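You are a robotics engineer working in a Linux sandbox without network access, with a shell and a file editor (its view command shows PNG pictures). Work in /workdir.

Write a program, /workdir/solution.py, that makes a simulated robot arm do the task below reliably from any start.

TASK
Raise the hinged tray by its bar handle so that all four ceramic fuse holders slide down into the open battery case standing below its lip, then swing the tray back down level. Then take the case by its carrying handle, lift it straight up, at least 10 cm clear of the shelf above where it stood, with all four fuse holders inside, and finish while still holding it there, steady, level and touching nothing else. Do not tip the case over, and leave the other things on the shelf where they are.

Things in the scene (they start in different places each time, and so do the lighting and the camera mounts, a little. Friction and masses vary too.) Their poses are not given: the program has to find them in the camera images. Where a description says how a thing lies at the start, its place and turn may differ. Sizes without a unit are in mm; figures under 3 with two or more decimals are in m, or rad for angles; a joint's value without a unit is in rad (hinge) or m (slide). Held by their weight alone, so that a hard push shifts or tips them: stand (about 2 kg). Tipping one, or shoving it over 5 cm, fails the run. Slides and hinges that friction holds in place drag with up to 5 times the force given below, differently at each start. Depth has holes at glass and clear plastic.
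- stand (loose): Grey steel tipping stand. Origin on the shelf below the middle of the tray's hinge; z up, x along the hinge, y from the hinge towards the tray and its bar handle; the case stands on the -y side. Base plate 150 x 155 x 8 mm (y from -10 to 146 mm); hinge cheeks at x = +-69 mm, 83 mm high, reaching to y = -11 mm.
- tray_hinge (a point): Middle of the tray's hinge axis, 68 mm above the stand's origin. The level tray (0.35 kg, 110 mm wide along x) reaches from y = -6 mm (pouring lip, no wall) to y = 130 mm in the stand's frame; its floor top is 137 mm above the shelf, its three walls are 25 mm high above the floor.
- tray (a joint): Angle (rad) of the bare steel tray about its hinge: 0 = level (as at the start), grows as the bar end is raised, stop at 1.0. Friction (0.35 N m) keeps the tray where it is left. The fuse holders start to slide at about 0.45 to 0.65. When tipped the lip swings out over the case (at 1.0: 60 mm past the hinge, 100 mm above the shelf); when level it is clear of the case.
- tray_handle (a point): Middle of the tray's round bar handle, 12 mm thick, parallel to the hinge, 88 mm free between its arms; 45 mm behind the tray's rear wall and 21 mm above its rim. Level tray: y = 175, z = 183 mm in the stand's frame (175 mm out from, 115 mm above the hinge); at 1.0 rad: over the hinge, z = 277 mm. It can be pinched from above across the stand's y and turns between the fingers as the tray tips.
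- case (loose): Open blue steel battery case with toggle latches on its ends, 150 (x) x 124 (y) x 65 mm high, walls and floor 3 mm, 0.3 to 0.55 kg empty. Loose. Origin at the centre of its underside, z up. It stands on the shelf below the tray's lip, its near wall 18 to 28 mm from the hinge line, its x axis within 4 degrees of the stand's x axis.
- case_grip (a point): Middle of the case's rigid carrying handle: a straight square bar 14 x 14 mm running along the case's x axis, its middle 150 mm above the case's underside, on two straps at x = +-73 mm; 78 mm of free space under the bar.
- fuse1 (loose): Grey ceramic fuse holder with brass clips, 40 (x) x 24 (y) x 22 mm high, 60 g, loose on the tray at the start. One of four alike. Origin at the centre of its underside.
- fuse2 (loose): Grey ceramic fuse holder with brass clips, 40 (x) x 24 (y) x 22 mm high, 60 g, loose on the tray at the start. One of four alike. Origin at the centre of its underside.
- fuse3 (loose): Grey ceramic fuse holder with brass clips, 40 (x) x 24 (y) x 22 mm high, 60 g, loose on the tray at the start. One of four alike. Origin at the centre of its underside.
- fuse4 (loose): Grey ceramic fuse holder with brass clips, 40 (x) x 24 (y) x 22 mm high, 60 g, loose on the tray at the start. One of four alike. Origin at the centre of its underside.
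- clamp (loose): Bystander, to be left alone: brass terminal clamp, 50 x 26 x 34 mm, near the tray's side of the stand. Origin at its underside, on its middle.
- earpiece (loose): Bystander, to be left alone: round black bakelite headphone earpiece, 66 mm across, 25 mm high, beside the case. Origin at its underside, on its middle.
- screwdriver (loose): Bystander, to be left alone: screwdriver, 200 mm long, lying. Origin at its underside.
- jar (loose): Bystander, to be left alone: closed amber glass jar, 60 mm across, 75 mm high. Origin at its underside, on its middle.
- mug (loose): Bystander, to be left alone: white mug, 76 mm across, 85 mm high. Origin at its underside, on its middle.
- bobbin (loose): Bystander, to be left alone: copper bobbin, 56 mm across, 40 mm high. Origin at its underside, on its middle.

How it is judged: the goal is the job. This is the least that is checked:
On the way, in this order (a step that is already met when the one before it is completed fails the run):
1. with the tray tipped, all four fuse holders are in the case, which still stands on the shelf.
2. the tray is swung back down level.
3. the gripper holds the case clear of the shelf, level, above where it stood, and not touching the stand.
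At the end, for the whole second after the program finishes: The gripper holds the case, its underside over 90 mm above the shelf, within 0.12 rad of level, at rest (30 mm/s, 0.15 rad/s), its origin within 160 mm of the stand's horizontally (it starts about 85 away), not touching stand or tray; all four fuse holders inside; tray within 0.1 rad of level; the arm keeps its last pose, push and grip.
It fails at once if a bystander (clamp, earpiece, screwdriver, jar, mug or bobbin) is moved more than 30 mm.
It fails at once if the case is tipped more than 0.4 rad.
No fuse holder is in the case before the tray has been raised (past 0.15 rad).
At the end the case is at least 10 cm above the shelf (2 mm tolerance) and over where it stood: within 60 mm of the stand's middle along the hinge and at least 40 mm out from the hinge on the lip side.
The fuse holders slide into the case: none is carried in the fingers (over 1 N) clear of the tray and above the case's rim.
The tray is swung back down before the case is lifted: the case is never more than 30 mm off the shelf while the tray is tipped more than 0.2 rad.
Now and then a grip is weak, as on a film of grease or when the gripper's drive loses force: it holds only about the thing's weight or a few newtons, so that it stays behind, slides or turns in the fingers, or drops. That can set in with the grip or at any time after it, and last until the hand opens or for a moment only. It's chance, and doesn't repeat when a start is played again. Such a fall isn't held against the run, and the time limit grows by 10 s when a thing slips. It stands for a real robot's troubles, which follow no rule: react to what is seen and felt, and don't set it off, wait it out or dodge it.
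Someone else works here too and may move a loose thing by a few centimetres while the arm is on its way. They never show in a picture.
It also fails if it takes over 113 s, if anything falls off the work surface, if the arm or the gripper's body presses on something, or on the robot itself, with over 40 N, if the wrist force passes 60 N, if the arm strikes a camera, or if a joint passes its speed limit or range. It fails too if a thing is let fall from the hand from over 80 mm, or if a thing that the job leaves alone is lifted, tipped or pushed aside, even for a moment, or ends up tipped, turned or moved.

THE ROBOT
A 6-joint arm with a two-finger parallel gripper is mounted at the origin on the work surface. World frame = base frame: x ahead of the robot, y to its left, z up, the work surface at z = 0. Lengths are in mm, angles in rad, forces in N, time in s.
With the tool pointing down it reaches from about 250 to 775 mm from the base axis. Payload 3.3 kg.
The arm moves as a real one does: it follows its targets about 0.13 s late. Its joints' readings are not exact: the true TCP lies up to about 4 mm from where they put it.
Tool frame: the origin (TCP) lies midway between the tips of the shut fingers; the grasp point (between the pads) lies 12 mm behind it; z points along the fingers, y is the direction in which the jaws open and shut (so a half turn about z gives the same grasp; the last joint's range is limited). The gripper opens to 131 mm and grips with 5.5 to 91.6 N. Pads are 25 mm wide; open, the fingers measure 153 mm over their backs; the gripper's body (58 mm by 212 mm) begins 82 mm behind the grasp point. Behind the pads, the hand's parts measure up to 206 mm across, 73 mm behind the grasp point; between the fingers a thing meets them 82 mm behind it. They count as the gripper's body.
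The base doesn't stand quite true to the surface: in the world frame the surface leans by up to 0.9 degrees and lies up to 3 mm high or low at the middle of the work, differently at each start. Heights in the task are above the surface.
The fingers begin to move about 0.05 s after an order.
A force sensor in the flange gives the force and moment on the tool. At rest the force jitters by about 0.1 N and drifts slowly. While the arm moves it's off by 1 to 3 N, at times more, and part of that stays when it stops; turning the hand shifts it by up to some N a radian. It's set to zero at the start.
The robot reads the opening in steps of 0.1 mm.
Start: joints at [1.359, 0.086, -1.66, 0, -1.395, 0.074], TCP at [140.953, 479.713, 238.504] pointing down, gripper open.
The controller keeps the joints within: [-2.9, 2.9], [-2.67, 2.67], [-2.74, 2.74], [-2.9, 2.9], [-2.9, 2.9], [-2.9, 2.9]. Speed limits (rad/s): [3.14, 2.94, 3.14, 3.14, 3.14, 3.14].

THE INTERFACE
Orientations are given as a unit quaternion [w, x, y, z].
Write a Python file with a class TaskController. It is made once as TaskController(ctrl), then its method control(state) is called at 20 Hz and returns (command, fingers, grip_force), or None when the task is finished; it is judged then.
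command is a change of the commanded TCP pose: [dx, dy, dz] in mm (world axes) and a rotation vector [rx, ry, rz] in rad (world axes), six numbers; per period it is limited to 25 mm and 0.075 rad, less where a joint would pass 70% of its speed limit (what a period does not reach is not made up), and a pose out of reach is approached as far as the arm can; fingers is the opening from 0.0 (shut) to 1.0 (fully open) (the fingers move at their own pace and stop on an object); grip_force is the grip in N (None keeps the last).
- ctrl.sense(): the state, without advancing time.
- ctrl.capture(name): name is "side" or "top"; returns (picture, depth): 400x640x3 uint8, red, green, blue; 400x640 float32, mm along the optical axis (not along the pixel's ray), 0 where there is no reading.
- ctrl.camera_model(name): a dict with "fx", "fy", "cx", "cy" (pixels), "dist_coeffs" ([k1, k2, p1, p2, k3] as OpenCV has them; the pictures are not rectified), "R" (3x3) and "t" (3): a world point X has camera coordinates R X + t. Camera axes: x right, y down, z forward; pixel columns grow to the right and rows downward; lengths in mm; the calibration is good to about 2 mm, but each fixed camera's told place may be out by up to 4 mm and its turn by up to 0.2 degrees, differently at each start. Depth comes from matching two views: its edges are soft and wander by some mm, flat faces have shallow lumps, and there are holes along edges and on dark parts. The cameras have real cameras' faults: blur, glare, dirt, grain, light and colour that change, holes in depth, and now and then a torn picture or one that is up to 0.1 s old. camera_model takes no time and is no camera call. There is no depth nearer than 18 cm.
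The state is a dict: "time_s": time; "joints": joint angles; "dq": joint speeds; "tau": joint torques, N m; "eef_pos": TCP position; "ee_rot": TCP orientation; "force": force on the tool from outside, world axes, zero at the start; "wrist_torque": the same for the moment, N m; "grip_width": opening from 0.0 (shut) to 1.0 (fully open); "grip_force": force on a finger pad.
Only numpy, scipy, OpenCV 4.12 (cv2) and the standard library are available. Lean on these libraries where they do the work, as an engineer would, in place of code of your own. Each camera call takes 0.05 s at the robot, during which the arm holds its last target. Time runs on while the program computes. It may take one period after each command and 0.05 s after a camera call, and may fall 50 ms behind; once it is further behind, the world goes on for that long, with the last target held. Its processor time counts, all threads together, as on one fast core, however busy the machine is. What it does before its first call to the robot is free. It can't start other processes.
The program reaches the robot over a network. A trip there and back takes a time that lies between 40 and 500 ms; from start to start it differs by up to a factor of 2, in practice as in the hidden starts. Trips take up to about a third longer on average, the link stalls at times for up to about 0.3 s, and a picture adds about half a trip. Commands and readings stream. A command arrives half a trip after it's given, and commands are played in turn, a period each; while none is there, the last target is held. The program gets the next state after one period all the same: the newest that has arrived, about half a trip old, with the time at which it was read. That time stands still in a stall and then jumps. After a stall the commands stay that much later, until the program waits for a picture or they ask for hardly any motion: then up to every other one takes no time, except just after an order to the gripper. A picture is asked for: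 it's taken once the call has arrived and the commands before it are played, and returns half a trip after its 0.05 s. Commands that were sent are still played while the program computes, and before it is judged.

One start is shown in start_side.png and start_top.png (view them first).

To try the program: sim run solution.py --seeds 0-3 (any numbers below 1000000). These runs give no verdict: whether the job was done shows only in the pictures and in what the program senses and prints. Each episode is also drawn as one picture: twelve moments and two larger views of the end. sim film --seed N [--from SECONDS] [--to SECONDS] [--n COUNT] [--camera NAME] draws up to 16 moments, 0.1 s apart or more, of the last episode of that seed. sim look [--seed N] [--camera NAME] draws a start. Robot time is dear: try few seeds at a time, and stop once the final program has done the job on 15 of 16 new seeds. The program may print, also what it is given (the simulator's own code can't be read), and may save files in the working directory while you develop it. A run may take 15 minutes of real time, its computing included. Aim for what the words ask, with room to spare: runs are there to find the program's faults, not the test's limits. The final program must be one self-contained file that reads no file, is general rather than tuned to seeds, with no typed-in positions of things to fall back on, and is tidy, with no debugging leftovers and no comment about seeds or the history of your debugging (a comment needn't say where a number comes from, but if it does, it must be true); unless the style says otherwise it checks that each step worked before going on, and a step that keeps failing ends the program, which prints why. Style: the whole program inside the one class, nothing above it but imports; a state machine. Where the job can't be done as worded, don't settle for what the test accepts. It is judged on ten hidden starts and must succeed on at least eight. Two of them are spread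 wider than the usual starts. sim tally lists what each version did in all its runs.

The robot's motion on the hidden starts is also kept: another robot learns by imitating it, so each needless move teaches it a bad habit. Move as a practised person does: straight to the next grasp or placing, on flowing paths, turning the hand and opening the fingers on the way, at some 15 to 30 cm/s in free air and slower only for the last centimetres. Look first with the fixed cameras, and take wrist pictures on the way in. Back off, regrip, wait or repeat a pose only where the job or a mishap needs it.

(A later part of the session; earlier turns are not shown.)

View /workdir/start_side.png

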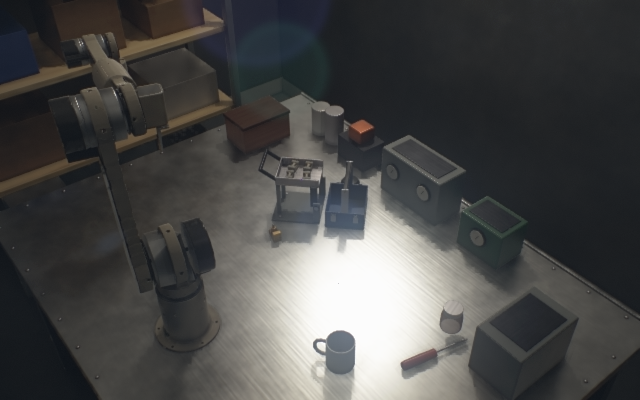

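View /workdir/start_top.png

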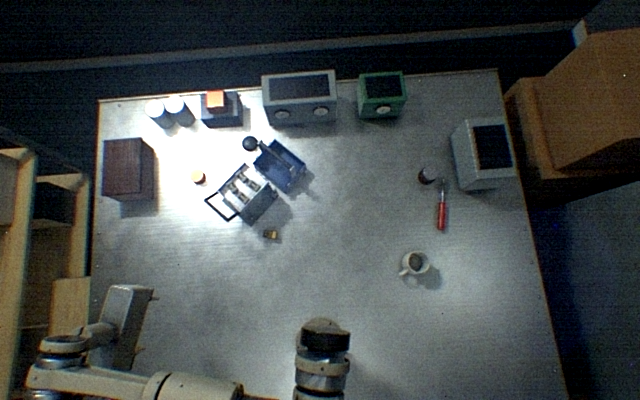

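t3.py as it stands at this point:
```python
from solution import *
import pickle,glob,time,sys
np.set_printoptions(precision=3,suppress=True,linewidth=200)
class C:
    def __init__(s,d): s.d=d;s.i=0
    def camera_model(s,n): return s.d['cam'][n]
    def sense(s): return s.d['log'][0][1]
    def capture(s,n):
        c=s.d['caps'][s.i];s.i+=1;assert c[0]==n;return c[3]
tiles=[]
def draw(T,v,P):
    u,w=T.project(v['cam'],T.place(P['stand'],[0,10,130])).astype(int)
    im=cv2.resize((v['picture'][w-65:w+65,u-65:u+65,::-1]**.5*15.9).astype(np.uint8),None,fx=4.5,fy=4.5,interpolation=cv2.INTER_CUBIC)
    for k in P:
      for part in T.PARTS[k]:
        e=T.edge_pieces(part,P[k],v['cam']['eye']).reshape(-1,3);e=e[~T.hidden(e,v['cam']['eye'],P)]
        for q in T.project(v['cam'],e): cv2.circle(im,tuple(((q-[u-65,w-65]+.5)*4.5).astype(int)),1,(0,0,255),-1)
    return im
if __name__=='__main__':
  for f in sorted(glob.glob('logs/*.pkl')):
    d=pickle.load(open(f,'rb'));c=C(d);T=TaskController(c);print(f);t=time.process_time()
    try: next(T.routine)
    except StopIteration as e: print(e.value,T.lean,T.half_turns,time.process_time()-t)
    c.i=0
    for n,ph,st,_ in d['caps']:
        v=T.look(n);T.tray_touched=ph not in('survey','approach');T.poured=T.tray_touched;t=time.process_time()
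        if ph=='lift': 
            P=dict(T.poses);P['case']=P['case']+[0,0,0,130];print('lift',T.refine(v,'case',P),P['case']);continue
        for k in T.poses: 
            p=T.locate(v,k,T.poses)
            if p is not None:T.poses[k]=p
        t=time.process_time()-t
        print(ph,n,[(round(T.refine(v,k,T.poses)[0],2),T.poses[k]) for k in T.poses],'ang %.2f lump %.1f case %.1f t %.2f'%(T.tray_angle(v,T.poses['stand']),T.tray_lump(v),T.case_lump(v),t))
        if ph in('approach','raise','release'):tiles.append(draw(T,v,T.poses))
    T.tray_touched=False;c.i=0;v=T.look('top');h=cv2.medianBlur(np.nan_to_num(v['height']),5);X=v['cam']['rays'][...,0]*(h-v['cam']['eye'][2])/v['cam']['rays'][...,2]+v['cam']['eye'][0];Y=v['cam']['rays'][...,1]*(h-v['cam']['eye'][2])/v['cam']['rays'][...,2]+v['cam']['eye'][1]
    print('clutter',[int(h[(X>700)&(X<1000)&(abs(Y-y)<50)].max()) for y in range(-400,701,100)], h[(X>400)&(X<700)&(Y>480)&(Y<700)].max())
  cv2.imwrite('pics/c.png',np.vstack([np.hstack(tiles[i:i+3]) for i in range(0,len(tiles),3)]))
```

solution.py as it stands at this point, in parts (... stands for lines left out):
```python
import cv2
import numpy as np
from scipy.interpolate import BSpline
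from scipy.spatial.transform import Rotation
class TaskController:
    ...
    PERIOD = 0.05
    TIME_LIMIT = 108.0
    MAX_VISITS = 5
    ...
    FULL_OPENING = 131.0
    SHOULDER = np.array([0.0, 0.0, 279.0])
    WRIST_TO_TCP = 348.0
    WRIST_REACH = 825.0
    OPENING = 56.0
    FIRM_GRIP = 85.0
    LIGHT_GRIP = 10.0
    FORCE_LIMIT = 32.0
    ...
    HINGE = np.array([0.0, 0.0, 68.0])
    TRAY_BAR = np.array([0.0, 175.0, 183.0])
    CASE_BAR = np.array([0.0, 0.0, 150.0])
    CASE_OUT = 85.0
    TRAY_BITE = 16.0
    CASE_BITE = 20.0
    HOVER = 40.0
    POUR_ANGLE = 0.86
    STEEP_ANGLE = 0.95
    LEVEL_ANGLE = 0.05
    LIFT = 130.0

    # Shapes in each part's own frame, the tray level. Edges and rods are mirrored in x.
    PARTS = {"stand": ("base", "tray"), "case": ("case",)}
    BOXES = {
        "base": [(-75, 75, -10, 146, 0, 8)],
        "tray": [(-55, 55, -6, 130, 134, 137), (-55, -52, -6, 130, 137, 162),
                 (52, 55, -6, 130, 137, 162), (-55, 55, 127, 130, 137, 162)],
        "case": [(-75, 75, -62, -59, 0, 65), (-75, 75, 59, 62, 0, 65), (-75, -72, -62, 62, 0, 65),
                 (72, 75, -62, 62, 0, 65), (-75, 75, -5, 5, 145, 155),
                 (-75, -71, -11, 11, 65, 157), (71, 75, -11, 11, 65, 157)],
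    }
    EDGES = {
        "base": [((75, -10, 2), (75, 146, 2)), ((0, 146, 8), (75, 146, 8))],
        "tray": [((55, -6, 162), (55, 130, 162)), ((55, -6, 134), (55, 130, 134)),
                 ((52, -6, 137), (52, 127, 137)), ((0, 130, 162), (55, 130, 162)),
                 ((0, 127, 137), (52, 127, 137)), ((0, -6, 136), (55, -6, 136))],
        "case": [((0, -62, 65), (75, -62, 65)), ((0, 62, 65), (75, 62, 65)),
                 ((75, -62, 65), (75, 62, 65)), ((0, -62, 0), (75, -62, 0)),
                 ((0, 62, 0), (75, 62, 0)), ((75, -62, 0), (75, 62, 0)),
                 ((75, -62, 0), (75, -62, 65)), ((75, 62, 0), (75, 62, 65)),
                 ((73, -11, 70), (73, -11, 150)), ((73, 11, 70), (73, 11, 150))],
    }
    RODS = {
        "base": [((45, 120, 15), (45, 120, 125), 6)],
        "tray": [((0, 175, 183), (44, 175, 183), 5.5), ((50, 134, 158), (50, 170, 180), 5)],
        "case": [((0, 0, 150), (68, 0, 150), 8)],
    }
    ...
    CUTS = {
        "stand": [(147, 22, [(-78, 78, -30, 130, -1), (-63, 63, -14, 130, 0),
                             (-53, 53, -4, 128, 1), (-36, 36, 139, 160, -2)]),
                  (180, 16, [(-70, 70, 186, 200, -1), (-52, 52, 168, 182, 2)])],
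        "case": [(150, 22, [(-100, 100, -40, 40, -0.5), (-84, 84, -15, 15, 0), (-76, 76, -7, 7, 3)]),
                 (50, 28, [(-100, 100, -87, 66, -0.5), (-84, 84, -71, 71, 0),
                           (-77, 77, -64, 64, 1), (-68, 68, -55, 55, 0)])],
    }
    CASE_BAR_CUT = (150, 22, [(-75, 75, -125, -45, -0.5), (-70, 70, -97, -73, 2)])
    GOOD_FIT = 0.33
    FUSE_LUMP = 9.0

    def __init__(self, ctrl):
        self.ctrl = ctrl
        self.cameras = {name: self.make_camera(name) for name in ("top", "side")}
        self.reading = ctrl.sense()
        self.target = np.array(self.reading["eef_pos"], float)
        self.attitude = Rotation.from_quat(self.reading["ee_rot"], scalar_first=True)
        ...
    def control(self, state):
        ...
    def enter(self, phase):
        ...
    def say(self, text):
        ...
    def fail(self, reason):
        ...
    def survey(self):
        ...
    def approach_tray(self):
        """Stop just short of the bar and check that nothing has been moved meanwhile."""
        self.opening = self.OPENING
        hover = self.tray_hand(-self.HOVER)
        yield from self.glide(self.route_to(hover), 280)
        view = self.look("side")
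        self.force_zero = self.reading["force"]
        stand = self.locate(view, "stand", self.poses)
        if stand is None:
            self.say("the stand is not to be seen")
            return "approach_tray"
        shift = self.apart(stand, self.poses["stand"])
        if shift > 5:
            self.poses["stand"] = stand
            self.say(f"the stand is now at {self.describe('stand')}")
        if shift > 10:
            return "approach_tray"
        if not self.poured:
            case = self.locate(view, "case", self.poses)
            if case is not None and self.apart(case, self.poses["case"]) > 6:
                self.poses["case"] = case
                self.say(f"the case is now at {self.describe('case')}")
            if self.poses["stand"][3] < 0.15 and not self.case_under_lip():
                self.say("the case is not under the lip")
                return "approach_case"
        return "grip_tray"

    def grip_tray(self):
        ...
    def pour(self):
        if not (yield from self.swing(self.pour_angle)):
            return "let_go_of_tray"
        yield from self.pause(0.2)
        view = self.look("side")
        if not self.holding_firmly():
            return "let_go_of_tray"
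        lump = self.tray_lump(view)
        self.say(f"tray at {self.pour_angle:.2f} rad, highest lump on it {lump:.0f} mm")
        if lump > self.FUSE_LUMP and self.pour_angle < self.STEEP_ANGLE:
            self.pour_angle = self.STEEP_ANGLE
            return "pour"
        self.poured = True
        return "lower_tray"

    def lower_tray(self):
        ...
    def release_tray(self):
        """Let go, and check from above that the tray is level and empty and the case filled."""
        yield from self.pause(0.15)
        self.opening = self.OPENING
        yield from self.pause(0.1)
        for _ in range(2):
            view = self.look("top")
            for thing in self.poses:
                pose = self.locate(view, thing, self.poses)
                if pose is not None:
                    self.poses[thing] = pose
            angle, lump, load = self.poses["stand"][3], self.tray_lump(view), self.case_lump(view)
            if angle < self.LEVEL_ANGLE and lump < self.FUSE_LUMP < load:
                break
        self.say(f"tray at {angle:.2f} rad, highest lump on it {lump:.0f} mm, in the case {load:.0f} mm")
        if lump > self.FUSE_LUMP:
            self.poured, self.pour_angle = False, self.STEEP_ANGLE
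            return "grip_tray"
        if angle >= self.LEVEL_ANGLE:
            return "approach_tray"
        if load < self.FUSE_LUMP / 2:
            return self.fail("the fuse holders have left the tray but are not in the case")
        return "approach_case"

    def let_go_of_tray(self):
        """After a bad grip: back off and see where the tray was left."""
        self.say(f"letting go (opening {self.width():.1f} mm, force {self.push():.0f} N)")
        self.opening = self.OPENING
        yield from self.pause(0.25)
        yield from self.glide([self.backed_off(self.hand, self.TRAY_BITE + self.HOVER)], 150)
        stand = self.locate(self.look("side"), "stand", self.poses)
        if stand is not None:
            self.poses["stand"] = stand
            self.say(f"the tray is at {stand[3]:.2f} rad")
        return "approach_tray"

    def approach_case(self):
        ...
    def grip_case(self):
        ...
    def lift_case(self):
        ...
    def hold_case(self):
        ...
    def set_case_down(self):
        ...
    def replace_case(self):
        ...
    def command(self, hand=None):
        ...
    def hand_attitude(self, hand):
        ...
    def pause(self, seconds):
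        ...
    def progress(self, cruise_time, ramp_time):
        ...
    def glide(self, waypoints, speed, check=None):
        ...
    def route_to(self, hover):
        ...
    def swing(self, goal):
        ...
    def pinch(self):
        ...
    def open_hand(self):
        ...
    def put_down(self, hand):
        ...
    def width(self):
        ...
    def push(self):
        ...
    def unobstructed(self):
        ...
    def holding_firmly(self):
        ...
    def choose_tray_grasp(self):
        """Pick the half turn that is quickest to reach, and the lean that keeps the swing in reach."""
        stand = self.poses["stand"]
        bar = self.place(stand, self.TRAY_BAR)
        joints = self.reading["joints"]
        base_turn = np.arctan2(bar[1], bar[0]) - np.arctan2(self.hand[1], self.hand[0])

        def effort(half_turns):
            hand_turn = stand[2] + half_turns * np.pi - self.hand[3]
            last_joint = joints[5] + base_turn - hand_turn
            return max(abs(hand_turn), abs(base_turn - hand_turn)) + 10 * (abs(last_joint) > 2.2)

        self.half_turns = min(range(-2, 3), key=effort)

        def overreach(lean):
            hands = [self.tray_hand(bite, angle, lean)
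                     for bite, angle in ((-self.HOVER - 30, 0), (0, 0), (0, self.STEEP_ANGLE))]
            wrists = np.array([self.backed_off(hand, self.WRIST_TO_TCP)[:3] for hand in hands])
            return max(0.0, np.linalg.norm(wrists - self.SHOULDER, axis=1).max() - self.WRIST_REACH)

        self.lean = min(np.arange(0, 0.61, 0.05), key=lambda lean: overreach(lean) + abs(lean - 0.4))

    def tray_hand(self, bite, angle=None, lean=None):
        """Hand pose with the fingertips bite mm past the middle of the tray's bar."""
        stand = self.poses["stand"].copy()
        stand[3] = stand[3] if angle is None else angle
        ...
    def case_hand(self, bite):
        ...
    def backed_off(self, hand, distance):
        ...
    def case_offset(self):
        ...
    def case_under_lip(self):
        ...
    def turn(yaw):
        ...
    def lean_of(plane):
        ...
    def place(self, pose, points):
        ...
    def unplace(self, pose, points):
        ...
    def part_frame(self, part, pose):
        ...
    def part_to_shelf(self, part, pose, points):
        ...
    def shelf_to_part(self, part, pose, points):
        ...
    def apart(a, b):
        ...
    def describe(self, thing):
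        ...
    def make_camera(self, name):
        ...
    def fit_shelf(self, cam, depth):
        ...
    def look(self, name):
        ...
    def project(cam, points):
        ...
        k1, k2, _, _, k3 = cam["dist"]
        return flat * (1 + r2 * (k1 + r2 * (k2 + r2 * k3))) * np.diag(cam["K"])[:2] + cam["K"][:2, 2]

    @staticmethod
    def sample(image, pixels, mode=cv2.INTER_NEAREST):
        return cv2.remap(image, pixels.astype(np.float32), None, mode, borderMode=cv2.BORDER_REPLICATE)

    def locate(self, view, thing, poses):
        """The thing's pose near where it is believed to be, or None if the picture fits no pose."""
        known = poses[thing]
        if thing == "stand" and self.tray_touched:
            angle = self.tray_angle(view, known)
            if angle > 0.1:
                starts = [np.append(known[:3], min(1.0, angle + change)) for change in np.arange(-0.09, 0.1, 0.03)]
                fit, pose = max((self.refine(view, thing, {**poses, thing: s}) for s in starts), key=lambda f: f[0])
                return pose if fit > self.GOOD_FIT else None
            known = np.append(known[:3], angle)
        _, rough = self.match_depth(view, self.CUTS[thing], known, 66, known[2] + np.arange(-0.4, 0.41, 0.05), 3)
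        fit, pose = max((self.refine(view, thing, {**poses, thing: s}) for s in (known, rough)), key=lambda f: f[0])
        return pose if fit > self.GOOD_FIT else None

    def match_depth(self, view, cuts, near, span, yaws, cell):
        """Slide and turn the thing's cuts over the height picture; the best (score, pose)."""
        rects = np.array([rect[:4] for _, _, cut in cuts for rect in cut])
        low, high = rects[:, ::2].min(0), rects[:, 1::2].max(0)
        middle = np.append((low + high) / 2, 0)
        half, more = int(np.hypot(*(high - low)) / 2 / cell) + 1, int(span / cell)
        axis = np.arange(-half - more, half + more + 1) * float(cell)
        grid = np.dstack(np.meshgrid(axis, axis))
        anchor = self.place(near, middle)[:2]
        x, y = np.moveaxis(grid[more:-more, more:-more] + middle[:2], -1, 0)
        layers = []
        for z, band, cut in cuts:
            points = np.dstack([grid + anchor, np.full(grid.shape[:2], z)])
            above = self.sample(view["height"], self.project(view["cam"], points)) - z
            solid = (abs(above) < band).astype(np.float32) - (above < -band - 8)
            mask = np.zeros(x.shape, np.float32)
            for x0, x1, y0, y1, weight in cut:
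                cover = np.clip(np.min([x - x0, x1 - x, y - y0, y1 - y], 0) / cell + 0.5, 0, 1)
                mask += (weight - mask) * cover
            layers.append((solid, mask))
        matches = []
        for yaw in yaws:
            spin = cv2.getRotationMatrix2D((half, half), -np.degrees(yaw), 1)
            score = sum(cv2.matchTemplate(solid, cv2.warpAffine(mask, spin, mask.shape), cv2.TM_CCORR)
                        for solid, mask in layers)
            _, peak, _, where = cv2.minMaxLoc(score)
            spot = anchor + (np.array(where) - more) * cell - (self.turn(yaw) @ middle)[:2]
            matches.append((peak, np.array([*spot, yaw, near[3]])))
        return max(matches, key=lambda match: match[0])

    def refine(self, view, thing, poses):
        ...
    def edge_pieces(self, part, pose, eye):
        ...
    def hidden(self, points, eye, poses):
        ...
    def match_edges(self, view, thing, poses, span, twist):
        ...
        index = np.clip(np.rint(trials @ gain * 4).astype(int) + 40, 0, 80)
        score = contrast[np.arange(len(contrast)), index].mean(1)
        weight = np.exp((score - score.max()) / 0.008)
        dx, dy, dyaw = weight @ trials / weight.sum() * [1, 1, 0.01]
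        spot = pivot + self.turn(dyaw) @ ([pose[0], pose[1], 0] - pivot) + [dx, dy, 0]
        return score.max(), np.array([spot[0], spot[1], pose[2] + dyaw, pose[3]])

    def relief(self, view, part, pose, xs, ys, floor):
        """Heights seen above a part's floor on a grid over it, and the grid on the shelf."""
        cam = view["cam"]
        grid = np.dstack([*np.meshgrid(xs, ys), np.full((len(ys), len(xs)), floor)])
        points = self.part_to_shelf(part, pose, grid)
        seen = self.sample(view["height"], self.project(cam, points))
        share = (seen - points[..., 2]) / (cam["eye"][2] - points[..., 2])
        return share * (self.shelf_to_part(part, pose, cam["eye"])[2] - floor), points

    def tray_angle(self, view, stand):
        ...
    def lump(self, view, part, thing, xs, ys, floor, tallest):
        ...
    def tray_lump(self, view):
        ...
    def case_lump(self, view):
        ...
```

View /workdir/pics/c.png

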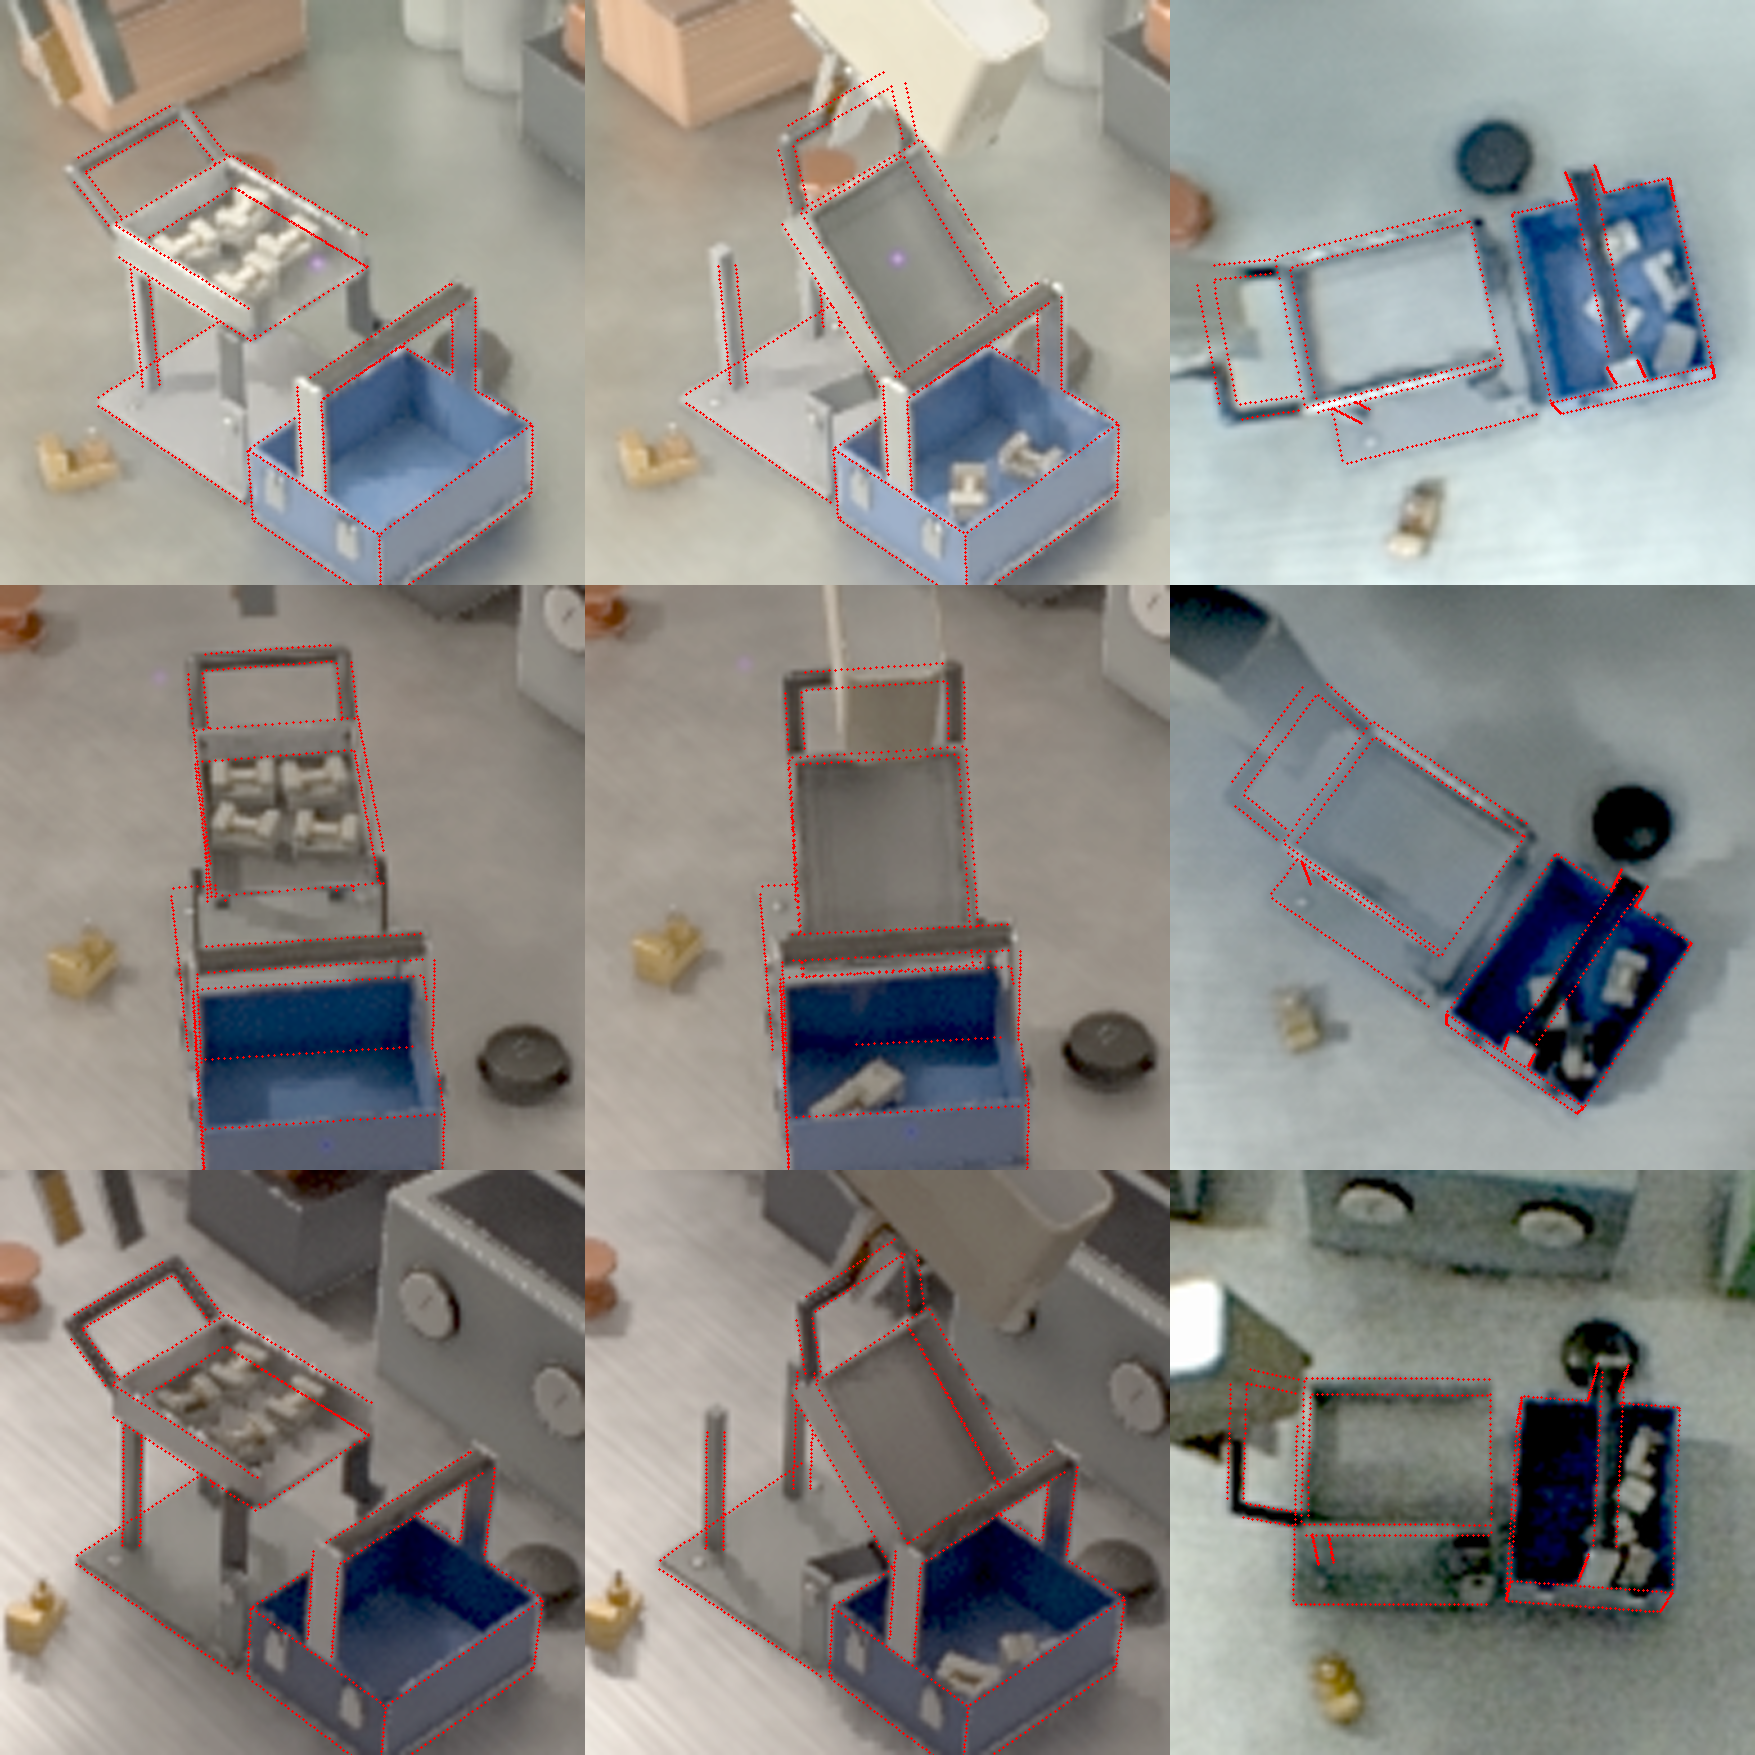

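```bash
cd /workdir; python3 - <<'E'
s=open('solution.py').read()
def rep(a,b,n=1):
    global s
    assert s.count(a)>=1,a
    s=s.replace(a,b)
a=s.index('    def locate(self');b=s.index('    def match_depth')
s=s[:a]+'''    def locate(self, view, thing, poses):
        """The thing's pose near where it is believed to be, or None if the picture fits no pose."""
        known = poses[thing]
        _, rough = self.match_depth(view, self.CUTS[thing], known, 68, known[2] + np.arange(-6, 7) * 0.07, 4)
        return self.best_fit(view, thing, poses, [known, rough])

    def locate_swung_stand(self, view):
        """As locate, for the stand with its tray left at an unknown angle."""
        stand = self.poses["stand"]
        angles = np.unique(np.clip(self.tray_angle(view) + np.arange(-5, 4) * 0.03, 0, 1))
        starts = [np.append(stand[:3], angle) for angle in angles]
        if angles[0] == 0:
            starts.append(self.locate(view, "stand", {**self.poses, "stand": starts[0]}))
        return self.best_fit(view, "stand", self.poses, [start for start in starts if start is not None])

    def best_fit(self, view, thing, poses, starts):
        fit, pose = max((self.refine(view, thing, {**poses, thing: start}) for start in starts),
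                        key=lambda result: result[0])
        return pose if fit > self.GOOD_FIT else None

'''+s[b:]
a=s.index('    def relief(self')
s=s[:a]+'''    def relief(self, view, part, pose, floor):
        """Heights seen above a part's floor on a grid over it, and that grid on the shelf."""
        cam = view["cam"]
        x0, x1, y0, y1, z = floor
        x, y = np.meshgrid(np.arange(x0, x1 + 1, 4), np.arange(y0, y1 + 1, 4))
        points = self.part_to_shelf(part, pose, np.dstack([x, y, np.full(x.shape, z)]))
        seen = self.sample(view["height"], self.project(cam, points))
        share = (seen - points[..., 2]) / (cam["eye"][2] - points[..., 2])
        return share * (self.shelf_to_part(part, pose, cam["eye"])[2] - z), points

    def tray_angle(self, view):
        """The angle at which the tray's floor lies best on the height picture."""
        def fit(angle):
            above, _ = self.relief(view, "tray", np.append(self.poses["stand"][:3], angle), self.TRAY_FLOOR)
            return np.nansum(np.exp(-((above - (1 if self.poured else 7)) / 8) ** 2))

        return max(np.arange(0, 1.01, 0.02), key=fit)

    def contents(self, view, thing, part, floor, tallest):
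        """Signs of fuse holders on a floor: the tallest lump (mm) and the strongest texture."""
        above, points = self.relief(view, part, self.poses[thing], floor)
        covered = self.hidden(points.reshape(-1, 3), view["cam"]["eye"], self.poses).reshape(above.shape)
        covered = cv2.dilate((covered | (above > tallest)).astype(np.uint8), np.ones((5, 5), np.uint8))
        valid = (covered == 0) & np.isfinite(above)
        share = cv2.blur(valid.astype(float), (5, 5), borderType=cv2.BORDER_CONSTANT)
        if (share > 0.7).sum() < 10:
            return np.nan, np.nan

        def patches(values):
            total = cv2.blur(np.where(valid, values, 0.0), (5, 5), borderType=cv2.BORDER_CONSTANT)
            return total[share > 0.7] / share[share > 0.7]

        grey = self.sample(view["picture"], self.project(view["cam"], points), cv2.INTER_LINEAR).mean(2)
        tone = np.log(grey + 25)
        lumps = patches(above)
        return lumps.max() - np.percentile(lumps, 20), patches(abs(tone - cv2.medianBlur(tone, 5))).max()

    def tray_loaded(self, view):
        lump, texture = self.contents(view, "stand", "tray", self.TRAY_FLOOR, 32)
        return lump > 10 and texture > 0.035

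    def case_empty(self, view):
        lump, texture = self.contents(view, "case", "case", self.CASE_FLOOR, 62)
        return lump < 8 and texture < 0.05
'''
rep("    FUSE_LUMP = 9.0\n","    TRAY_FLOOR = (-40, 40, 4, 112, 137)\n    CASE_FLOOR = (-64, 64, -54, 54, 3)\n")
rep("LEVEL_ANGLE = 0.05","LEVEL_ANGLE = 0.07")
rep("np.arange(0, 0.61, 0.05)","np.arange(0, 0.46, 0.05)")
rep('''        stand = self.locate(view, "stand", self.poses)
''','''        stand = self.locate_swung_stand(view) if self.tray_touched else self.locate(view, "stand", self.poses)
''')
rep('''self.locate(self.look("side"), "stand", self.poses)''','''self.locate_swung_stand(self.look("side"))''')
rep('''        lump = self.tray_lump(view)
        self.say(f"tray at {self.pour_angle:.2f} rad, highest lump on it {lump:.0f} mm")
        if lump > self.FUSE_LUMP and self.pour_angle < self.STEEP_ANGLE:
''','''        if self.pour_angle < self.STEEP_ANGLE and self.tray_loaded(view):
            self.say("something is still on the tray")
''')
a=s.index('            angle, lump, load =');b=s.index('        return "approach_case"\n\n    def let_go')
s=s[:a]+'''            angle, loaded, empty = self.tray_angle(view), self.tray_loaded(view), self.case_empty(view)
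            if angle < self.LEVEL_ANGLE and not loaded and not empty:
                self.say(f"the tray is empty and level ({angle:.2f} rad), the case filled")
                return "approach_case"
        if angle >= self.LEVEL_ANGLE:
            self.say(f"the tray is still at {angle:.2f} rad")
            return "let_go_of_tray"
        if loaded:
            self.say("something is still on the tray")
            self.poured, self.pour_angle = False, self.STEEP_ANGLE
            return "grip_tray"
        return self.fail("the fuse holders have left the tray but are not in the case")
'''+s[b+len('        return "approach_case"\n'):]
open('solution.py','w').write(s)
t=open('t3.py').read()
t=t.replace("p=T.locate(v,k,T.poses)","p=T.locate_swung_stand(v) if k=='stand' and n=='side' and ph!='survey' else T.locate(v,k,T.poses)")
t=t.replace("'ang %.2f lump %.1f case %.1f t %.2f'%(T.tray_angle(v,T.poses['stand']),T.tray_lump(v),T.case_lump(v),t)","'ang %.2f tray %.1f %.3f case %.1f %.3f t %.2f'%(T.tray_angle(v),*T.contents(v,'stand','tray',T.TRAY_FLOOR,32),*T.contents(v,'case','case',T.CASE_FLOOR,62),t)")
t=t.replace("            if p is not None:T.poses[k]=p\n","            if p is not None:T.poses[k]=p\n            if ph=='raise':T.poses['stand'][3]+=0\n").replace("        v=T.look(n);","        T.poses['stand'][3]=0;v=T.look(n);")
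t='\n'.join(l for l in t.split('\n') if 'clutter' not in l and 'medianBlur' not in l)
open('t3.py','w').write(t)
E
OMP_NUM_THREADS=1 python3 t3.py | sed 's/np.float32//g;s/array//g'
cat > dev.py <<'E'
import sys; sys.path.insert(0,'/workdir')
import solution, rec
TaskController=rec.wrap(solution.TaskController)
E
```

```text
logs/12331.pkl
  0.0 s survey: stand at (464, 166) mm, 0.15 rad, case at (473, 81) mm, 0.15 rad
approach_tray 0.4 0 0.32860506700000003
survey top [((0.54), ([463.02 , 166.46 ,   0.145,   0.   ])), ((0.57), ([473.827,  80.305,   0.142,   0.   ]))] ang 0.00 tray 16.6 0.222 case 5.4 0.035 t 0.09
survey side [((0.49), ([464.977, 165.426,   0.151,   0.   ])), ((0.52), ([472.337,  81.36 ,   0.157,   0.   ]))] ang 0.04 tray 14.0 0.173 case 9.0 0.027 t 0.11
approach side [((0.48), ([465.081, 165.404,   0.146,   0.   ])), ((0.54), ([472.123,  81.107,   0.156,   0.   ]))] ang 0.04 tray 13.0 0.165 case 7.9 0.030 t 0.23
raise side [((0.52), ([466.206, 160.053,   0.131,   0.8  ])), ((0.53), ([472.741,  76.028,   0.155,   0.   ]))] ang 0.74 tray 11.6 0.060 case 26.4 0.155 t 0.18
release top [((0.47), ([466.843, 165.6  ,   0.154,   0.   ])), ((0.59), ([474.769,  75.21 ,   0.125,   0.   ]))] ang 0.00 tray 3.5 0.037 case 19.4 0.272 t 0.11
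across side [((0.5), ([465.327, 165.107,   0.152,   0.   ])), ((0.56), ([472.83 ,  76.029,   0.154,   0.   ]))] ang 0.00 tray 3.9 0.042 case 19.1 0.209 t 0.20
lift ((0.49703342), ([473.945,  79.489,   0.154, 130.   ])) [472.83   76.029   0.154 130.   ]
logs/40504.pkl
  0.0 s survey: stand at (446, -52) mm, -0.59 rad, case at (403, -121) mm, -0.59 rad
approach_tray 0.4 0 0.31732245300000006
survey top [((0.46), ([446.336, -52.469,  -0.591,   0.   ])), ((0.56), ([ 402.122, -120.52 ,   -0.582,    0.   ]))] ang 0.00 tray 15.4 0.186 case 7.4 0.078 t 0.13
survey side [((0.43), ([445.205, -52.188,  -0.583,   0.   ])), ((0.51), ([ 403.627, -120.929,   -0.616,    0.   ]))] ang 0.00 tray 11.3 0.243 case 16.5 0.039 t 0.12
approach side [((0.43), ([445.273, -52.199,  -0.581,   0.   ])), ((0.51), ([ 403.416, -120.709,   -0.61 ,    0.   ]))] ang 0.04 tray 14.6 0.264 case 6.5 0.042 t 0.19
raise side [((0.51), ([436.249, -64.389,  -0.6  ,   0.75 ])), ((0.44), ([ 403.576, -122.874,   -0.645,    0.   ]))] ang 0.74 tray 10.0 0.017 case 35.0 0.130 t 0.14
release top [((0.42), ([451.858, -51.327,  -0.581,   0.   ])), ((0.55), ([ 399.756, -124.019,   -0.577,    0.   ]))] ang 0.00 tray 4.3 0.033 case 40.0 0.291 t 0.09
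across side [((0.44), ([450.816, -50.667,  -0.586,   0.   ])), ((0.49), ([ 402.188, -124.56 ,   -0.623,    0.   ]))] ang 0.02 tray 2.7 0.012 case 44.9 0.118 t 0.14
lift ((0.4620043), ([ 400.533, -124.753,   -0.597,  130.   ])) [ 402.188 -124.56    -0.623  130.   ]
logs/65759.pkl
  0.0 s survey: stand at (595, -43) mm, 0.11 rad, case at (611, -124) mm, 0.07 rad
approach_tray 0.4 0 0.2752373229999998
survey top [((0.52), ([594.281, -42.242,   0.103,   0.   ])), ((0.47), ([ 611.936, -124.758,    0.07 ,    0.   ]))] ang 0.00 tray 17.6 0.409 case 11.0 0.053 t 0.10
survey side [((0.53), ([596.806, -43.314,   0.124,   0.   ])), ((0.48), ([ 609.174, -123.827,    0.079,    0.   ]))] ang 0.08 tray 17.4 0.206 case 19.7 0.033 t 0.10
approach side [((0.51), ([596.636, -43.012,   0.143,   0.03 ])), ((0.47), ([ 608.612, -124.071,    0.079,    0.   ]))] ang 0.06 tray 17.4 0.191 case 12.2 0.036 t 0.22
raise side [((0.51), ([596.971, -50.9  ,   0.137,   0.8  ])), ((0.46), ([ 609.176, -129.432,    0.081,    0.   ]))] ang 0.78 tray 5.3 0.023 case 49.3 0.208 t 0.19
release top [((0.49), ([599.537, -40.339,   0.127,   0.   ])), ((0.5), ([ 610.306, -130.65 ,    0.057,    0.   ]))] ang 0.00 tray 6.8 0.059 case 34.7 0.285 t 0.09
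across side [((0.6), ([596.975, -40.938,   0.126,   0.02 ])), ((0.47), ([ 608.829, -129.263,    0.076,    0.   ]))] ang 0.02 tray 10.7 0.051 case 46.2 0.198 t 0.19
lift ((0.4796851), ([ 609.065, -126.989,    0.08 ,  130.   ])) [ 608.829 -129.263    0.076  130.   ]
```

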